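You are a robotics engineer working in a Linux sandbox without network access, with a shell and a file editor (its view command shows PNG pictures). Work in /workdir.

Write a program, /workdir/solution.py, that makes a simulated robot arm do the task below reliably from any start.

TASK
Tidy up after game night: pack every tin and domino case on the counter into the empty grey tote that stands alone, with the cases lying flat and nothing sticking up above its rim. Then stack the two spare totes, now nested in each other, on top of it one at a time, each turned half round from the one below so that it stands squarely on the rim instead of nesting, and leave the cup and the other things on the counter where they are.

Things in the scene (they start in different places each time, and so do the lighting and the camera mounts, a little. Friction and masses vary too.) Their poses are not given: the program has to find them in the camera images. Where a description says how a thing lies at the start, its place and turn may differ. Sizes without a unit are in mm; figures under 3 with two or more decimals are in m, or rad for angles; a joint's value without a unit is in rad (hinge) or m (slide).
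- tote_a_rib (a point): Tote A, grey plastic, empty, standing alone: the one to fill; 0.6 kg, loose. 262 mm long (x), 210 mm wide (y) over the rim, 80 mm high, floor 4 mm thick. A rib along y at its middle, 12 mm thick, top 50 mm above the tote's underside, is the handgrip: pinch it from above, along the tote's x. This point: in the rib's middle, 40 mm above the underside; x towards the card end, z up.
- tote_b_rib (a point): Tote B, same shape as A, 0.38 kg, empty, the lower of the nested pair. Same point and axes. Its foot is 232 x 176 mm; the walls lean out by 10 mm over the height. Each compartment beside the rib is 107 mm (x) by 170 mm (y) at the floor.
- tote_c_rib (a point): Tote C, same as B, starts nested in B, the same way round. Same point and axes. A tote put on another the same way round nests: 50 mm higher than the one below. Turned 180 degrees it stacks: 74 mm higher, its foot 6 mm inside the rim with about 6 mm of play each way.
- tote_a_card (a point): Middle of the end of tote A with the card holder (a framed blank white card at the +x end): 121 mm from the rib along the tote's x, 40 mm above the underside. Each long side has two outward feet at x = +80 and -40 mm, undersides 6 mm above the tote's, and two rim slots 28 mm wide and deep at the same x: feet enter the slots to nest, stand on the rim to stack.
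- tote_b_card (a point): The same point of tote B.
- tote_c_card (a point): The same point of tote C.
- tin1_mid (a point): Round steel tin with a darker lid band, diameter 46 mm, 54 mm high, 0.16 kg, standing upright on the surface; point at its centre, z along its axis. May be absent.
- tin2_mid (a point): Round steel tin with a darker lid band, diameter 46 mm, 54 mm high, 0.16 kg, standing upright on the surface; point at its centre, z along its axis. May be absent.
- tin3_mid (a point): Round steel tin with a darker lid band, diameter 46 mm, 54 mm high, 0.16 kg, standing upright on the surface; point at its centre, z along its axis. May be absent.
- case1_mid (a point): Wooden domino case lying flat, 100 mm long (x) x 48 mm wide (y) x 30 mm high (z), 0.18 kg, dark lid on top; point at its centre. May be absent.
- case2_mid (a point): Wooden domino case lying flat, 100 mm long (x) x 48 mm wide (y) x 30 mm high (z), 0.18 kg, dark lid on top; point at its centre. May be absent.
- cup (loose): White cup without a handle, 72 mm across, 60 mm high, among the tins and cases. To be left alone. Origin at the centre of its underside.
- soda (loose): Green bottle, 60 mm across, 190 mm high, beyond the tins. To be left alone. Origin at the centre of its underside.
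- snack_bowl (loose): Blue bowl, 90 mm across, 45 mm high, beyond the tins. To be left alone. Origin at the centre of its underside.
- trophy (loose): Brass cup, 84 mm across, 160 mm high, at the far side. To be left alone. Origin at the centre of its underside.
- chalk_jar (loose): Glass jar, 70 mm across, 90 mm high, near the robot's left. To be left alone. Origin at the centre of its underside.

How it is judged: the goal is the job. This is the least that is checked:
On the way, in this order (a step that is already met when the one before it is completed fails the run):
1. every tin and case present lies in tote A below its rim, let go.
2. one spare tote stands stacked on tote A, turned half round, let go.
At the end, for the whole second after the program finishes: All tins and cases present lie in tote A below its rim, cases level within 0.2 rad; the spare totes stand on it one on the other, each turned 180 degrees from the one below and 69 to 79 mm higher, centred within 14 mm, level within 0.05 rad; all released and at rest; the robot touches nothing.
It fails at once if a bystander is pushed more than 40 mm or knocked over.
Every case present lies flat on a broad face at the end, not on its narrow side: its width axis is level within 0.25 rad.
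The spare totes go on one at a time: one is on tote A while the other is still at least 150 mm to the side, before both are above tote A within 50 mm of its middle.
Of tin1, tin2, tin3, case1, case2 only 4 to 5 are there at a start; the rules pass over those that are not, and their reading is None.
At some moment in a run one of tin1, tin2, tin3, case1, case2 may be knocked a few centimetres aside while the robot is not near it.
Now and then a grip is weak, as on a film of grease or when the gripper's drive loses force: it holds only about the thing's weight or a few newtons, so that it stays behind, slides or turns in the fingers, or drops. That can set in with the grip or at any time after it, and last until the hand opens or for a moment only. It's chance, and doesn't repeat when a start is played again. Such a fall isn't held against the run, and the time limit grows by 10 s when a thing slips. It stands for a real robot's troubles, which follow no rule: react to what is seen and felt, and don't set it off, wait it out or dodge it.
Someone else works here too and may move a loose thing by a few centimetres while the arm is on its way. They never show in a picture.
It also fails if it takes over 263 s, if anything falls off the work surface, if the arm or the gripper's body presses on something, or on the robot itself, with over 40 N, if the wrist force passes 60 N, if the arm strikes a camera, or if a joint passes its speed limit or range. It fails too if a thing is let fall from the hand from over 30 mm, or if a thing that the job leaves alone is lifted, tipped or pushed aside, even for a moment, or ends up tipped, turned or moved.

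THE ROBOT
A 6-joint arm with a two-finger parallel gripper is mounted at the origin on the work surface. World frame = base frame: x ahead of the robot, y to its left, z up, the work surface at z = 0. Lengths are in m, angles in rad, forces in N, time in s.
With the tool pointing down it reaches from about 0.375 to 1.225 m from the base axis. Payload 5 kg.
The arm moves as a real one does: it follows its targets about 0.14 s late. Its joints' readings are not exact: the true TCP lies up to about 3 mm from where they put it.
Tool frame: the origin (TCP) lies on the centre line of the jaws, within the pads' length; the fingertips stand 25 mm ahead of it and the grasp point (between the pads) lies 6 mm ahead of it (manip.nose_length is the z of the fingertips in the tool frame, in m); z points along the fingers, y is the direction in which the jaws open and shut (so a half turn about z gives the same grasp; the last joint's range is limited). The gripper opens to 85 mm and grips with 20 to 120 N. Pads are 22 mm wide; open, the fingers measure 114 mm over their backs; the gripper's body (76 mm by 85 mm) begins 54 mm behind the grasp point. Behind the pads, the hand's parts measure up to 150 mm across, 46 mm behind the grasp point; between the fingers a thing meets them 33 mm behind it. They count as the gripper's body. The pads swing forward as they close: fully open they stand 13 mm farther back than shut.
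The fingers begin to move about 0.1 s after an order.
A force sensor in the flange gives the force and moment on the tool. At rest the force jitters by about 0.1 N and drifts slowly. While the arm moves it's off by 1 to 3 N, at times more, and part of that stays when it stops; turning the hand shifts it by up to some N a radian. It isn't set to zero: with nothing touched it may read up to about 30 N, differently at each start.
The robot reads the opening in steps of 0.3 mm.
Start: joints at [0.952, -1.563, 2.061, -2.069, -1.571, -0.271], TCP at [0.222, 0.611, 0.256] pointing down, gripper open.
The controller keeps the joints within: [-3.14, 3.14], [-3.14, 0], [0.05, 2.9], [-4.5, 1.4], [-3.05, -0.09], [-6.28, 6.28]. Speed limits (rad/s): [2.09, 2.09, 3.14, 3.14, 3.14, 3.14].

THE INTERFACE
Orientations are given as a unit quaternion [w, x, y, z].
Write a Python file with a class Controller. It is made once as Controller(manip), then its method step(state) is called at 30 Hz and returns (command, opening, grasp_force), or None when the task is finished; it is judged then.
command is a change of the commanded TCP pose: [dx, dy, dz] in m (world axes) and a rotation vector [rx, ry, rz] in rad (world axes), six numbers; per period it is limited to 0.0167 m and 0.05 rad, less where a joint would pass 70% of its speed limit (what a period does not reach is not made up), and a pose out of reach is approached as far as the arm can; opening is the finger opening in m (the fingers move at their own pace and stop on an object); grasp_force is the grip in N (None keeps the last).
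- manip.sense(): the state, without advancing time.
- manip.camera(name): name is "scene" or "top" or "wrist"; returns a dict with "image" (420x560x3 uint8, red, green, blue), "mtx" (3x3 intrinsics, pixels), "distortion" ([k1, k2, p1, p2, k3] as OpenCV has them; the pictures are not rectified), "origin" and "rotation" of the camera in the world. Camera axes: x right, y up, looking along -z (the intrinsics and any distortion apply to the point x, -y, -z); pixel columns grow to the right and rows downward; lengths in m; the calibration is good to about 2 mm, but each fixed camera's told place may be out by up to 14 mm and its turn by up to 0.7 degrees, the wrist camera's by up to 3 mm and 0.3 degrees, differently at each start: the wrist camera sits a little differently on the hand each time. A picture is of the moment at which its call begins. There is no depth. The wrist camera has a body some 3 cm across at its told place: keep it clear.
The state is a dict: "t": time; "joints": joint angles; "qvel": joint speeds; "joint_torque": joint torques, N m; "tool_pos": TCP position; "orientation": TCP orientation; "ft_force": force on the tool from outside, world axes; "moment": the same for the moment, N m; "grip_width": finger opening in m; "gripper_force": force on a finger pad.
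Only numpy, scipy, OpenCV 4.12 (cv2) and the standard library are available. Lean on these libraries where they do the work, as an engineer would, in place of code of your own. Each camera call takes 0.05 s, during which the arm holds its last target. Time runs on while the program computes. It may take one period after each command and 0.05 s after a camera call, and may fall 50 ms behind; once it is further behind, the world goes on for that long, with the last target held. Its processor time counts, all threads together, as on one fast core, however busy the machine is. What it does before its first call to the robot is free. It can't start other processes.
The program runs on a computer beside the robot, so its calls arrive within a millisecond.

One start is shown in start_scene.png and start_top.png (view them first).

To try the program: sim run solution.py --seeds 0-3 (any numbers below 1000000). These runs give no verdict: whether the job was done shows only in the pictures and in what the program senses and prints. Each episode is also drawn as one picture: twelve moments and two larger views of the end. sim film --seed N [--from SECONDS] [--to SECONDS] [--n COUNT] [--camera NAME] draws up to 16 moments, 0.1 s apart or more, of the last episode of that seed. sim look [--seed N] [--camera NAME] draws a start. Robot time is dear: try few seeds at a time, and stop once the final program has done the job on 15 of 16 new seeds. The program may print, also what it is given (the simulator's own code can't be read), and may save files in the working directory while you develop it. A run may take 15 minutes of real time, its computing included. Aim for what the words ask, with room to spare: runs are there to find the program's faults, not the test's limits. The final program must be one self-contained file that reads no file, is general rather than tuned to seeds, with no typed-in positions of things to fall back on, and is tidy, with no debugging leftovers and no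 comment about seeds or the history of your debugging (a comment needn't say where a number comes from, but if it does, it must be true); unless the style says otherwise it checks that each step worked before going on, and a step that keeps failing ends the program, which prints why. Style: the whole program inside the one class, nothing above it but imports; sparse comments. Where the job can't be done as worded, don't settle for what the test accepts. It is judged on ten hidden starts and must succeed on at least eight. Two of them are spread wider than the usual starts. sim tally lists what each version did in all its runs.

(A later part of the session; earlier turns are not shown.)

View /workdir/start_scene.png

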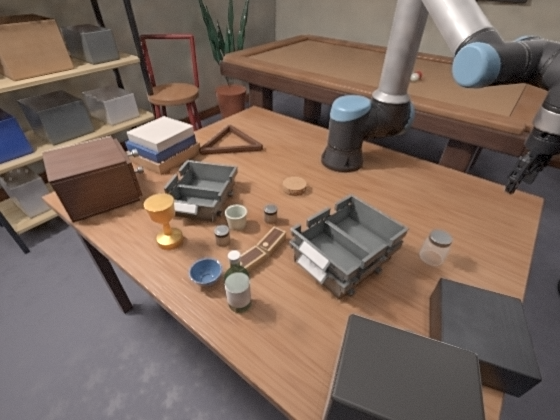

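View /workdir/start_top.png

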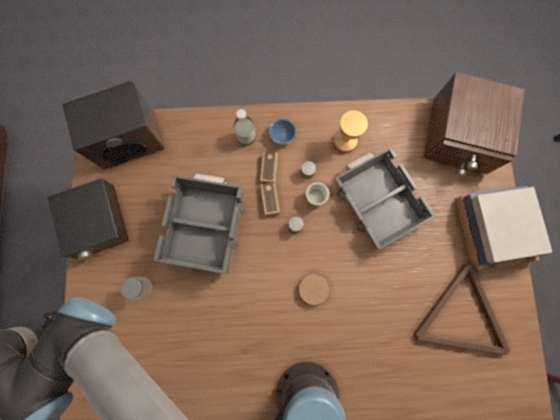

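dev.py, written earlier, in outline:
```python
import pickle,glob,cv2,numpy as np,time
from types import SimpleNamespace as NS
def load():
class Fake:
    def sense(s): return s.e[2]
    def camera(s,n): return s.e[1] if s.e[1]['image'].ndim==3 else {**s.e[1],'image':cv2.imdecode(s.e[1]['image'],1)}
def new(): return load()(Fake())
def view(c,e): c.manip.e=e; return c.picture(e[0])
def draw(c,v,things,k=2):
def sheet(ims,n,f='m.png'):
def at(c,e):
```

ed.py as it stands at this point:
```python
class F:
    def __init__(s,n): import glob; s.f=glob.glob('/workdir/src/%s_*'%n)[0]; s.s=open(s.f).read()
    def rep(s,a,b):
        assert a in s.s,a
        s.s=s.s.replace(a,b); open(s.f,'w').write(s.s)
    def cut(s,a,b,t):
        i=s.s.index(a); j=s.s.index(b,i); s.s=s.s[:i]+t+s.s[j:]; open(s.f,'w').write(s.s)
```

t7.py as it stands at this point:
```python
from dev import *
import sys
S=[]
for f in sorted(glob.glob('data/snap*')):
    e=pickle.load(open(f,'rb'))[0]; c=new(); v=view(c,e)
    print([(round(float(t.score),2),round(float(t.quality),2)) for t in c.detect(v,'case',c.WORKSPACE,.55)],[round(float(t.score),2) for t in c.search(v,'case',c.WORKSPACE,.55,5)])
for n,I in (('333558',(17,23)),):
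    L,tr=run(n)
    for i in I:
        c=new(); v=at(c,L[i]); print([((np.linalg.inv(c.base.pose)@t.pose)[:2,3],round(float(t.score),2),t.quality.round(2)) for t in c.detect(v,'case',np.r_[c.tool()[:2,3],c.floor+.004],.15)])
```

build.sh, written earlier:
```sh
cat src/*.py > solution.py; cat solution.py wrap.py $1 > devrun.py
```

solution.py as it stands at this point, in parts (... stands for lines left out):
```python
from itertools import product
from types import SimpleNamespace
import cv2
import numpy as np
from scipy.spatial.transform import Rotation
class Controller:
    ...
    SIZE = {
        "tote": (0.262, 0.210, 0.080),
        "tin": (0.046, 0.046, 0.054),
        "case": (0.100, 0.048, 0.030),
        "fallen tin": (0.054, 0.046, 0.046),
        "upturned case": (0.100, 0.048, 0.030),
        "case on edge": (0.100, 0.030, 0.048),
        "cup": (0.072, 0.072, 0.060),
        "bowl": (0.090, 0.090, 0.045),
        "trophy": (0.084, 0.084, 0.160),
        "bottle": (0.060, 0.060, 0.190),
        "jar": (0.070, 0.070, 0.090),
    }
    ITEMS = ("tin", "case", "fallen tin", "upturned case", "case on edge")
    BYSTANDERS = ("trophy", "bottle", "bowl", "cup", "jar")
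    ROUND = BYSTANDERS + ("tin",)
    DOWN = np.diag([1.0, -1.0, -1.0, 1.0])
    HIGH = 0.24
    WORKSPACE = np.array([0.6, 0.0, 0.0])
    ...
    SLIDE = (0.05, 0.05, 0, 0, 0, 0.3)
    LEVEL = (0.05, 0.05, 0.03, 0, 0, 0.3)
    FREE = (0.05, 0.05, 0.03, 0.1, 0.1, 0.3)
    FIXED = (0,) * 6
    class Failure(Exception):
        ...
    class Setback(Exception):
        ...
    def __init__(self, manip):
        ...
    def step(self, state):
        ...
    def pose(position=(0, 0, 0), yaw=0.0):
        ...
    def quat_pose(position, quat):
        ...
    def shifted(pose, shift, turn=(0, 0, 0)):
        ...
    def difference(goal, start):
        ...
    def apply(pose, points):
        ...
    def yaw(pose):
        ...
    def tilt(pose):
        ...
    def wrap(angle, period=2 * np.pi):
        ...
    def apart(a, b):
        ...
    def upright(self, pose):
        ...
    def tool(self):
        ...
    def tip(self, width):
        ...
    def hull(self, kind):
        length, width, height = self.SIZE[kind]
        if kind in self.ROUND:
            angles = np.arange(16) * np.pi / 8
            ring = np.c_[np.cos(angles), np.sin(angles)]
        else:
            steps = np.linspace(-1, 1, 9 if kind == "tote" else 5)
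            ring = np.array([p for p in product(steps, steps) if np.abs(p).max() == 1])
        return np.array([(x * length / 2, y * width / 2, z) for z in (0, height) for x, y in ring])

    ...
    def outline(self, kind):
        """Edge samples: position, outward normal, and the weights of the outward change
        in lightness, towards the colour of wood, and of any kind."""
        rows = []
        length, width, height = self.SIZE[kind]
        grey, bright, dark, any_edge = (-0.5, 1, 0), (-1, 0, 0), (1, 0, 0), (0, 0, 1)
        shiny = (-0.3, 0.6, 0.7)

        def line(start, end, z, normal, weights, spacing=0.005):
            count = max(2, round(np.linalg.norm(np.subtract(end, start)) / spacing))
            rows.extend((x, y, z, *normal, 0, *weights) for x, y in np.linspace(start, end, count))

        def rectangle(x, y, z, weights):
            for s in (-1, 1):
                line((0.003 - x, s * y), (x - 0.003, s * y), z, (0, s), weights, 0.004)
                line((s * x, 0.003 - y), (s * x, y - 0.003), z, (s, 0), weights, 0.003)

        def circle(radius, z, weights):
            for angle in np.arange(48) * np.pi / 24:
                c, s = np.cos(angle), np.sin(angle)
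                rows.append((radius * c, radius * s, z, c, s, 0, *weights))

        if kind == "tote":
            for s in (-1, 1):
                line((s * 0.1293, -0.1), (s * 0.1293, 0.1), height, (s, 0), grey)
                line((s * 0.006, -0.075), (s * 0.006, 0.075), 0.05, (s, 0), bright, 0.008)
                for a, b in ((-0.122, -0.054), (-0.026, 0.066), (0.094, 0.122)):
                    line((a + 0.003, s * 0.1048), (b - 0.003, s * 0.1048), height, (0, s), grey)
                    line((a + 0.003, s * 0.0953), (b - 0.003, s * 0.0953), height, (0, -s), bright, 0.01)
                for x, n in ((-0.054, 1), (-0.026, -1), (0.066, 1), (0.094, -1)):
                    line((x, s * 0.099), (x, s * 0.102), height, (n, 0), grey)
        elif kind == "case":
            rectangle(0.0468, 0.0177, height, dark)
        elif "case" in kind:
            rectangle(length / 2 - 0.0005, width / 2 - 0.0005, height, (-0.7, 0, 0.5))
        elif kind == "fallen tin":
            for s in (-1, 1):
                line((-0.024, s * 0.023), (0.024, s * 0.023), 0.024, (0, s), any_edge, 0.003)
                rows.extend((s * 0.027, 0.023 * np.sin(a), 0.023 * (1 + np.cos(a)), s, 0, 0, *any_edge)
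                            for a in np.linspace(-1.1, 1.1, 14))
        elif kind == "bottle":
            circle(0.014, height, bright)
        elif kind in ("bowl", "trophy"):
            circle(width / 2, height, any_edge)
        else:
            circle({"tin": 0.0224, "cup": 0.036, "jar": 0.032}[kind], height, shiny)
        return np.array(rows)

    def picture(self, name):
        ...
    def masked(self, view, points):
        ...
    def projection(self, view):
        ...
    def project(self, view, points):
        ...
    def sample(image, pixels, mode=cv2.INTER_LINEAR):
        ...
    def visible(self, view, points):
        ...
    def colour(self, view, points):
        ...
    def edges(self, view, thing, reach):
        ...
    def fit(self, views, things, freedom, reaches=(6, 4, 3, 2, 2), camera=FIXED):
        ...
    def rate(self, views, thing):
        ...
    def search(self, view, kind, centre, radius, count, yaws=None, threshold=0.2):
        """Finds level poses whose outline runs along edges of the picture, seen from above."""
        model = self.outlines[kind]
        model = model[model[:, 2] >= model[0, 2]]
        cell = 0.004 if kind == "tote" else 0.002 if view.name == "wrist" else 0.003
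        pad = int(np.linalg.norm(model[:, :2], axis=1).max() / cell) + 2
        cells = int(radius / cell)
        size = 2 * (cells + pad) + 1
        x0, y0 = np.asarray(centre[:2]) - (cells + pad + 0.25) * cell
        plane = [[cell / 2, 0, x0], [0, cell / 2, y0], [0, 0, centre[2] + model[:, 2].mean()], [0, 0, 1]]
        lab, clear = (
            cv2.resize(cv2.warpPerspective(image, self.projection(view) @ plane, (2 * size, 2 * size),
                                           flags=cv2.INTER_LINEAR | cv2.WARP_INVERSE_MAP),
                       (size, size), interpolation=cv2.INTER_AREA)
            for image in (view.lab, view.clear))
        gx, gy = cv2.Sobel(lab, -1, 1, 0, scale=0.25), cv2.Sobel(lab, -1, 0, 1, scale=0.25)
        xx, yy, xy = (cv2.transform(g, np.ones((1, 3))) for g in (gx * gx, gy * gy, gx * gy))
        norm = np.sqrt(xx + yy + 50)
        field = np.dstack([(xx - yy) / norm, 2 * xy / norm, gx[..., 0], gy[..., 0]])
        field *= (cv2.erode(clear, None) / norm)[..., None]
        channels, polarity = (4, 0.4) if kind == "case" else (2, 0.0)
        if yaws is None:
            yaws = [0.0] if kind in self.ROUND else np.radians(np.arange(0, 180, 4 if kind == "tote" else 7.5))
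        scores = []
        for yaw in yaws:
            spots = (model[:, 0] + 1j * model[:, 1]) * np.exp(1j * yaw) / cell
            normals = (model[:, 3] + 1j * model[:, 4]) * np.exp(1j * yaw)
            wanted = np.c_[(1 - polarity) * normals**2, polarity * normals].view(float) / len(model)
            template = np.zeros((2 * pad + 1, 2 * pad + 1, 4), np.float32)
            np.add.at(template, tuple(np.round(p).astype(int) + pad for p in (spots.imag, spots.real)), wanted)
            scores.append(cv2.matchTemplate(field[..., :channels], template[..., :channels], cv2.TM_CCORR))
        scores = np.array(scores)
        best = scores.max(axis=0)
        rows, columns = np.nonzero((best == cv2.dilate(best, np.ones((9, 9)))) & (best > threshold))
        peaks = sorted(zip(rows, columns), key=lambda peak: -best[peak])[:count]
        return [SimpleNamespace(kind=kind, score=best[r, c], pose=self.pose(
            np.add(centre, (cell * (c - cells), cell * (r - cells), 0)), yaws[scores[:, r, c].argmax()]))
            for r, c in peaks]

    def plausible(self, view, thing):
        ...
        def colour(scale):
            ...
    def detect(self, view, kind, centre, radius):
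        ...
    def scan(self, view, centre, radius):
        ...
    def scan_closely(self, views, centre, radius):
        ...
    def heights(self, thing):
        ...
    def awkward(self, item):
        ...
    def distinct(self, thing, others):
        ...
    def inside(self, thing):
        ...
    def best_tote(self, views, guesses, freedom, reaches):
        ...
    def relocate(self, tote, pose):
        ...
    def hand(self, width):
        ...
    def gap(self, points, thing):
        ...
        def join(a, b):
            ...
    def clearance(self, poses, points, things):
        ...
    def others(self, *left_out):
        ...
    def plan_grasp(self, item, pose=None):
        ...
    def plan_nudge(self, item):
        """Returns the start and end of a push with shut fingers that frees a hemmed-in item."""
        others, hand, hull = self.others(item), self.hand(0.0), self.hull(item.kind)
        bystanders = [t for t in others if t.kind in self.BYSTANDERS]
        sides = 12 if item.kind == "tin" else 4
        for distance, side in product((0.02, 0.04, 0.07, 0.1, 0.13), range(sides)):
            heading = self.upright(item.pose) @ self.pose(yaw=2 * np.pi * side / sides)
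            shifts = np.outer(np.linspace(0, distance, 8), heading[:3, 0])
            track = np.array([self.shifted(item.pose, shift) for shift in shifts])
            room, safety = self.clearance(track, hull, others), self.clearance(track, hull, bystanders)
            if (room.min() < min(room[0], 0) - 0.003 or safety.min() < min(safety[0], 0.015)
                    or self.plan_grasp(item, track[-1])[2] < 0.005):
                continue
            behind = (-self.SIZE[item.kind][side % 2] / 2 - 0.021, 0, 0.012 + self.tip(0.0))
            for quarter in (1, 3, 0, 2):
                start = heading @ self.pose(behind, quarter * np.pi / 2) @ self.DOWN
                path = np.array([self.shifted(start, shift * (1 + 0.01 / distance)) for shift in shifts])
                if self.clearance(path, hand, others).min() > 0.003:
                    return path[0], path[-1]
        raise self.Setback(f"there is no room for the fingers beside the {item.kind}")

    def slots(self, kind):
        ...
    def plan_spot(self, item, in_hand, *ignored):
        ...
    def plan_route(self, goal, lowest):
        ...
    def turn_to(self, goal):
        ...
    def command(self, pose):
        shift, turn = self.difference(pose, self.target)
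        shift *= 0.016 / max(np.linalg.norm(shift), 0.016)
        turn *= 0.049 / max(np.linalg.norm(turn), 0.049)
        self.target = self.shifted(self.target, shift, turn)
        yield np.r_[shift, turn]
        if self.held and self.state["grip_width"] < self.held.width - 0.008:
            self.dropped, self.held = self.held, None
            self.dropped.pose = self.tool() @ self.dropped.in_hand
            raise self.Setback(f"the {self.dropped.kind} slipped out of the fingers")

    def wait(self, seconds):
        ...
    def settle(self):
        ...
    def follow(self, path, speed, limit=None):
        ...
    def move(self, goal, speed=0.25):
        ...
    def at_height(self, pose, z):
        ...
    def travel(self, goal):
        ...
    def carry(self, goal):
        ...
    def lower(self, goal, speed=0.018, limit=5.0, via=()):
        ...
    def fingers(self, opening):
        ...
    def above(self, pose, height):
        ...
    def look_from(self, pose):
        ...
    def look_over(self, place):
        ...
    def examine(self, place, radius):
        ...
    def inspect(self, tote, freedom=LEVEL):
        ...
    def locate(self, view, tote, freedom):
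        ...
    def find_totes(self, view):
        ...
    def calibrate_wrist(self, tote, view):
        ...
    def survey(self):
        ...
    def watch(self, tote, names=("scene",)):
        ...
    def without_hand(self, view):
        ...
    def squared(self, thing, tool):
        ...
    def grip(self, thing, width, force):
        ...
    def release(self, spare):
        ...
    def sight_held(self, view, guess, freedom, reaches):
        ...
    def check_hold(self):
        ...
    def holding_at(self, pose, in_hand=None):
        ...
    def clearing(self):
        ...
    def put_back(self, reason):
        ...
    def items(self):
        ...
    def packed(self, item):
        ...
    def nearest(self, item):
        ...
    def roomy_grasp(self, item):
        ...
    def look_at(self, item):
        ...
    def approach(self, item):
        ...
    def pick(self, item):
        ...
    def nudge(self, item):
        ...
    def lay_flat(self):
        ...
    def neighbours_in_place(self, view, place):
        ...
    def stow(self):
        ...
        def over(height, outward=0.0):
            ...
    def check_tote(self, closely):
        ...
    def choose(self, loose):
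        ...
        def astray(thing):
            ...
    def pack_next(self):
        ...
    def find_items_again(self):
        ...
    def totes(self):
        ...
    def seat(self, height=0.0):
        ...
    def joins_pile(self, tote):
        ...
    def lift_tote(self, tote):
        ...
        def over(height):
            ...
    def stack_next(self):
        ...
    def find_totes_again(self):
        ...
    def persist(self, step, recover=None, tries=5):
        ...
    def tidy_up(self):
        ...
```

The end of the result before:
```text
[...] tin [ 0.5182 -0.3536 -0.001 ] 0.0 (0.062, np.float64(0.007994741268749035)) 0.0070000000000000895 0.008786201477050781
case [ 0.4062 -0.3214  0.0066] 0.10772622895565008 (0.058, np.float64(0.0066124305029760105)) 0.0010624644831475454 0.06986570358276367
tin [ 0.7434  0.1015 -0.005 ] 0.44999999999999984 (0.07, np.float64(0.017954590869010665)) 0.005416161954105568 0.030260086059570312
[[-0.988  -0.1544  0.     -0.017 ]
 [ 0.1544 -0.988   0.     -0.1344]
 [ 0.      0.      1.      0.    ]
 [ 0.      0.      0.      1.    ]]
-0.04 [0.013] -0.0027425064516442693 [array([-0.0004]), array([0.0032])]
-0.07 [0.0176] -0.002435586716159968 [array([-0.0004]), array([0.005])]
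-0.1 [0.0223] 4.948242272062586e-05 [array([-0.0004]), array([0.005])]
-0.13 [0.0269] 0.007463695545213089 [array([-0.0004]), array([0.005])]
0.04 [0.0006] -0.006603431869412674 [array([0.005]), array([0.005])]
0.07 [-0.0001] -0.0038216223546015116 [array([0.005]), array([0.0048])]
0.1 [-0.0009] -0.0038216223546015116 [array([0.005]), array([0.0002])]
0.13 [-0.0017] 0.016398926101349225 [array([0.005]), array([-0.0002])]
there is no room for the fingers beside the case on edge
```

```bash
cd /workdir; python3 - <<'E'
from dev import *
ims=[]
for n,i in (('326204',15),('333558',23)):
    L,_=run(n); c=new(); v=at(c,L[i]); T=c.detect(v,'case',np.r_[c.tool()[:2,3],c.floor+.004],.15)[:2]
    q=(c.project(v,T[-1].pose[None,:3,3]+(0,0,.03))[0][0]*6).astype(int); ims.append(draw(c,v,T,6)[q[1]-250:q[1]+250,q[0]-450:q[0]+450])
    t=T[-1]; p0=t.pose
    for x in np.arange(-.012,.0121,.003):
        t.pose=p0@c.pose((x,0,0)); c.fit([v],[t],c.SLIDE,(2,2)); print((np.linalg.inv(c.base.pose)@t.pose)[:2,3],t.quality.round(2))
sheet(ims,2)
E
```

View /workdir/m.png

```text
[-0.0429 -0.0337] 0.59
[-0.0459 -0.0337] 0.62
[-0.0489 -0.0337] 0.62
[-0.0519 -0.0337] 0.66
[-0.0549 -0.0337] 0.84
[-0.0579 -0.0337] 0.69
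[-0.0602 -0.0338] 0.84
[-0.0619 -0.0338] 0.69
[-0.0688 -0.0338] 0.64
[0.0652 0.035 ] 0.84
[0.0617 0.0349] 0.84
[0.0616 0.0349] 0.84
[0.0575 0.0349] 0.69
[0.0545 0.0349] 0.81
[0.0515 0.0348] 0.62
[0.0472 0.0348] 0.59
[0.0436 0.0348] 0.59
[0.0435 0.0348] 0.59
```

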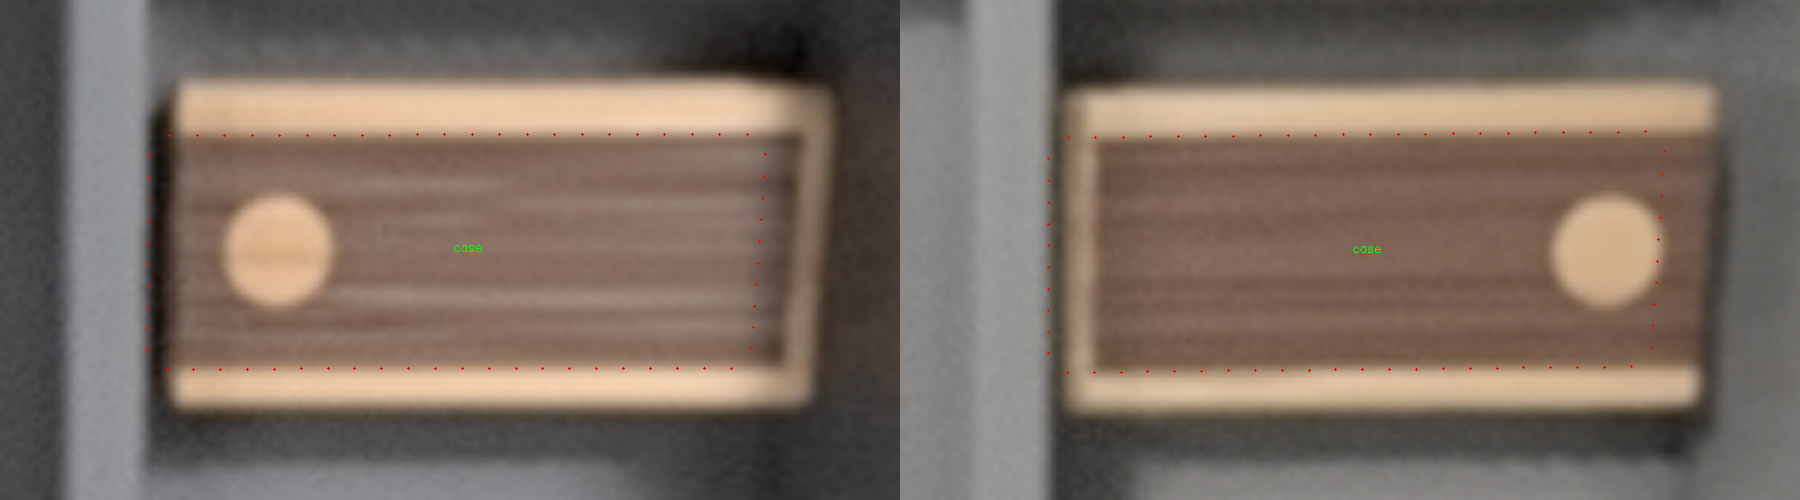

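```bash
cd /workdir; python3 - <<'E'
from ed import F
f=F('b')
f.cut("        def rectangle",'        if kind == "tote"','''        def circle(radius, z, weights, x=0.0, count=48):
            for angle in np.arange(count) * 2 * np.pi / count:
                c, s = np.cos(angle), np.sin(angle)
                rows.append((x + radius * c, radius * s, z, c, s, 0, *weights))

''')
f.cut("            rectangle(0.0468",'        elif kind == "fallen tin"','''            for s in (-1, 1):
                line((-0.043, s * 0.0178), (0.046, s * 0.0178), height, (0, s), dark)
            line((-0.046, -0.015), (-0.046, 0.015), height, (-1, 0), dark, 0.003)
            circle(0.0083, height, bright, 0.034, 18)
        elif "case" in kind:
            x, y, pale = length / 2 - 0.0005, width / 2 - 0.0005, (-0.7, 0, 0.5)
            for s in (-1, 1):
                line((0.003 - x, s * y), (x - 0.003, s * y), height, (0, s), pale, 0.004)
                line((s * x, 0.003 - y), (s * x, y - 0.003), height, (s, 0), pale, 0.003)
''')
f.rep('0.002 if view.name == "wrist" else','0.002 if view.name == "wrist" and kind != "case" else')
f.rep('''            yaws = [0.0] if kind in self.ROUND else np.radians(np.arange(0, 180, 4 if kind == "tote" else 7.5))
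''','''            span, step = {"tote": (180, 4), "case": (360, 7.5)}.get(kind, (180, 7.5))
            yaws = [0.0] if kind in self.ROUND else np.radians(np.arange(0, span, step))
''')
f=F('c')
f.cut("            behind = (","        raise self.Setback",'''            behind = self.SIZE[item.kind][side % 2] / 2 + 0.021
            for aside, quarter in product((0, -0.007, 0.007), (1, 3, 0, 2)):
                start = heading @ self.pose((-behind, aside, 0.012 + self.tip(0.0)), quarter * np.pi / 2) @ self.DOWN
                path = np.array([self.shifted(start, shift * (1 + 0.01 / distance)) for shift in shifts])
                if self.clearance(path, hand, others).min() > 0.002:
                    return path[0], path[-1]
''')
E
python3 t7.py; python3 - <<'E'
from dev import *
for n,I in (('326204',(9,10,15,24)),('361018',(10,11,16,23)),('339035',(9,10,15))):
  L,_=run(n)
  for i in I:
    c=new(); v=at(c,L[i])
    if v.name!='wrist': continue
    T=c.detect(v,'case',np.r_[c.tool()[:2,3],c.floor+.004*(i>12)],.15)
    print([((np.linalg.inv(c.base.pose)@t.pose)[:2,3],round(float(t.score),2),float(t.quality.round(2))) for t in T],end=' ')
    t=T[0]; m=c.outlines['case']; _,s,e,w,seen=c.edges(v,t,4); nn=m[:,3:6]@t.pose[:3,:3].T; mm=e/np.sum(s*nn,1)*1e3; print(np.median(mm[:36]).round(2),np.median(mm[36:46]).round(2),mm[46:].mean().round(2),(2*mm[46:]*m[46:,3]).mean().round(2))
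E
cat > inj2.py <<'E'
Logged=Controller
class Controller(Logged):
    plans={'case':[((0.0,0.116,0.09),0)]}
    def stow(s):
        p=s.plans.get(s.held.kind)
        if not p: return (yield from Logged.stow(s))
        (x,y,z),yaw=p.pop(0); y*=-np.sign(s.base.pose[1,1]*s.base.pose[1,3])
        g=s.holding_at(s.base.pose@s.pose((-x*s.case_side,y,z),yaw))
        yield from s.carry(s.at_height(g,s.target[2,3])); yield from s.lower(g)
        s.log('INJECT',s.held.kind,show=True)
        s.dropped,s.held=s.held,None; yield from s.fingers(.085); yield from s.follow([s.shifted(s.target,(0,0,.05))],.1)
        raise s.Setback('injected')
E
sh build.sh inj2.py; cp devrun.py devinj.py; sh build.sh; sim run devrun.py --seeds 11-14; sim run devinj.py --seeds 6
```

```text
[(0.62, 1.0), (0.51, 1.0)] [0.62, 0.54, 0.51, 0.51, 0.48]
[(0.63, 1.0), (0.51, 1.0)] [0.63, 0.51, 0.51, 0.51, 0.49]
[(0.53, 1.0)] [0.53, 0.45, 0.45, 0.43, 0.43]
[(0.59, 1.0), (0.57, 1.0)] [0.59, 0.57, 0.46, 0.44, 0.43]
[(0.53, 1.0)] [0.58, 0.53, 0.49, 0.48, 0.48]
[(0.61, 1.0)] [0.61, 0.46, 0.45, 0.44, 0.43]
[(0.62, 1.0)] [0.62, 0.58, 0.54, 0.49, 0.48]
[(0.56, 1.0)] [0.56, 0.5, 0.5, 0.46, 0.46]
[(0.56, 1.0)] [0.56, 0.52, 0.52, 0.49, 0.48]
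[(0.53, 1.0)] [0.53, 0.47, 0.46, 0.45, 0.43]
[(0.58, 1.0)] [0.58, 0.45, 0.45, 0.43, 0.42]
[(0.6, 1.0), (0.57, 1.0)] [0.6, 0.57, 0.38, 0.38, 0.37]
[(array([ 0.2938, -0.3692]), 0.6, np.float64(0.84))]
[(array([ 0.0666, -0.0524]), 0.67, np.float64(0.98)), (array([0.0601, 0.0349]), 0.57, np.float64(1.0))]
[(array([0.0308, 0.3876]), 0.64, 1.0)] -0.01 -0.71 -0.14 -0.43
[(array([0.0298, 0.388 ]), 0.59, 1.0)] 0.21 -0.53 -0.21 -0.31
[(array([-0.0541, -0.0337]), 0.59, 0.78)] -0.12 0.01 -0.13 1.15
[(array([-0.0529, -0.0298]), 0.58, 0.78)] -0.19 -0.0 -0.55 -0.67
[(array([-0.1442,  0.405 ]), 0.7, 1.0)] 0.21 -0.07 -0.17 -0.3
[(array([-0.0587, -0.0344]), 0.63, 1.0)] -0.11 -0.53 0.04 -0.45
[(array([-0.0599, -0.0338]), 0.62, 1.0), (array([-0.0593,  0.032 ]), 0.6, 1.0)] -0.02 -0.47 0.05 -0.43
[(array([ 0.082 , -0.2385]), 0.61, 1.0)] 0.11 -0.65 -0.08 -0.32
[(array([ 0.0812, -0.238 ]), 0.57, 1.0)] 0.31 -0.32 -0.15 -0.28
[(array([-0.0602, -0.0339]), 0.68, 1.0)] 0.11 -0.45 -0.08 -0.48
seed 11: ran (215.1 s, 7.22 s of it while the program computed)
  peaks (forces smoothed over 0.04 s; joint_speed as a share of its limit): {'wrist_N': 19.03, 'joint_speed': 0.53}; upsets: ['tin3 knocked at 26.4 s']
  printed:
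    124.5 #45 tote moved (472.0 -323.5 -4.7 y-0.583 t0.000) (480.5 -319.4 -4.7 y-0.531 t0.000)
    140.7 #49 SEAT (0.8 1.6 6.0 y1.569 t0.010)
    Trying again at 141 s: the tote does not stand squarely on the one below.
    142.8 #50 SEAT (-0.3 1.3 5.9 y1.571 t0.009)
    160.8 #56 SEAT (-0.4 1.7 5.5 y1.570 t0.006)
    Trying again at 161 s: the tote does not stand squarely on the one below.
    162.8 #57 SEAT (-0.8 1.9 5.9 y1.571 t0.009)
    180.7 #63 SEAT (-0.4 1.9 5.6 y1.570 t0.006)
    Trying again at 181 s: the tote does not stand squarely on the one below.
    182.8 #64 SEAT (-0.8 2.0 5.8 y1.572 t0.008)
    Trying again at 190 s: the tote slipped out of the fingers.
    195.7 #68 SEAT (-0.7 1.6 5.9 y1.574 t0.008)
    213.6 #74 SEAT (-0.5 1.8 5.6 y1.570 t0.006)
    Giving up: the tote does not stand squarely on the one below.
    data/run_326204
seed 12: ran (150.31 s, 13.16 s of it while the program computed)
  peaks (forces smoothed over 0.04 s; joint_speed as a share of its limit): {'wrist_N': 32.29, 'joint_speed': 0.51}; upsets: ['tin2 knocked at 14.6 s']
  printed:
    41.7 #19 closely 4
    Trying again at 42 s: the item is not seen lying in the tote.
    Trying again at 52 s: the tin slipped out of the fingers.
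    77.2 #34 closely 4 tin(467.8 299.7 3.2 y0.095 t0.000) 1.00
    Trying again at 77 s: the item is not seen lying in the tote.
    82.1 #38 closely 4 tin(467.8 299.8 3.2 y0.076 t0.000) 1.00
    85.5 #41 closely 4
    90.8 #44 closely 4 tin(531.5 33.8 -0.8 y-0.168 t0.000) 1.00 case(562.9 -40.2 -0.8 y0.297 t0.000) 1.00
    Trying again at 109 s: the case met something on its way into the tote.
    data/run_338977
    147.9 #64 closely 4 tin(468.1 299.8 3.2 y0.089 t0.000) 1.00 case(606.9 350.6 3.2 y-0.314 t0.000) 1.00
    Giving up: the item is not seen lying in the tote.
    data/run_338977
seed 13: ran (39.04 s, 1.44 s of it while the program computed)
  peaks (forces smoothed over 0.04 s; joint_speed as a share of its limit): {'wrist_N': 1.68, 'joint_speed': 0.4}
  printed:
    Trying again at 10 s: a tote cannot be made out.
    Trying again at 24 s: a tote cannot be made out.
    Giving up: a tote cannot be made out.
    data/run_357776
seed 14: ran (209.26 s, 6.54 s of it while the program computed)
  peaks (forces smoothed over 0.04 s; joint_speed as a share of its limit): {'wrist_N': 13.74, 'joint_speed': 0.53}; upsets: ['case2 knocked at 46.0 s']
  printed:
    126.9 #46 SEAT (-1.1 1.8 5.9 y1.571 t0.003)
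    Trying again at 127 s: the tote does not stand squarely on the one below.
    129.0 #47 SEAT (-1.0 1.6 5.8 y1.571 t0.006)
    147.1 #53 SEAT (0.0 1.7 5.8 y1.571 t0.006)
    Trying again at 147 s: the tote does not stand squarely on the one below.
    149.2 #54 SEAT (-0.0 1.5 5.9 y1.571 t0.005)
    167.3 #60 SEAT (0.0 1.8 5.9 y1.571 t0.007)
    Trying again at 167 s: the tote does not stand squarely on the one below.
    169.4 #61 SEAT (0.0 1.5 5.8 y1.570 t0.006)
    187.6 #67 SEAT (0.1 1.7 5.8 y1.571 t0.007)
    Trying again at 188 s: the tote does not stand squarely on the one below.
    189.7 #68 SEAT (-0.0 1.5 5.8 y1.570 t0.005)
    207.7 #74 SEAT (-0.1 1.7 5.8 y1.571 t0.004)
    Giving up: the tote does not stand squarely on the one below.
    data/run_353585
seed 11 drawn, picture: /workdir/pics/film_28_11.png
seed 12 drawn, picture: /workdir/pics/film_28_12.png
seed 13 drawn, picture: /workdir/pics/film_28_13.png
seed 14 drawn, picture: /workdir/pics/film_28_14.png
4 run
seed 6: ran (259.43 s, 11.08 s of it while the program computed)
  peaks (forces smoothed over 0.04 s; joint_speed as a share of its limit): {'wrist_N': 16.12, 'joint_speed': 0.44}; upsets: ['tin1 knocked at 19.1 s']
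  printed:
    30.0 #12 INJECT case
    Trying again at 32 s: injected.
    37.3 #16 closely 4 case on edge(542.8 -228.9 -1.4 y2.936 t0.000) 0.91
    102.7 #40 closely 4 case on edge(544.2 -229.4 -1.4 y2.929 t0.000) 1.00
    117.6 #43 closely 4 case on edge(413.5 -204.1 -1.4 y2.983 t0.000) 1.00
    140.9 #48 closely 4 upturned case(614.1 -53.3 -1.4 y-0.002 t0.000) 0.99
    Trying again at 141 s: a case had to be laid flat first.
    144.4 #51 closely 4 upturned case(614.3 -53.3 -1.4 y-0.003 t0.000) 0.95
    167.5 #59 closely 4 tin(574.9 -312.0 2.6 y-0.221 t0.000) 1.00 tin(570.9 -367.1 2.6 y-0.074 t0.000) 1.00 tin(566.8 -421.6 2.6 y-0.037 t0.000) 1.00 upturned case(453.6 -390.4 2.6 y3.064 t0.000) 0.99
    197.6 #67 SEAT (1.3 1.7 6.5 y1.571 t0.005)
    Trying again at 198 s: the tote does not stand squarely on the one below.
    199.7 #68 SEAT (1.2 2.2 6.2 y1.572 t0.009)
    221.1 #74 SEAT (0.1 2.3 6.1 y-1.570 t0.007)
    Trying again at 221 s: the tote does not stand squarely on the one below.
    223.2 #75 SEAT (0.2 2.8 5.9 y-1.569 t0.008)
    244.6 #81 SEAT (0.7 2.1 6.4 y1.573 t0.006)
    Trying again at 245 s: the tote does not stand squarely on the one below.
    246.7 #82 SEAT (0.5 2.8 6.1 y1.573 t0.010)
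    data/run_357187
seed 6 drawn, picture: /workdir/pics/film_29_6.png
1 run
```

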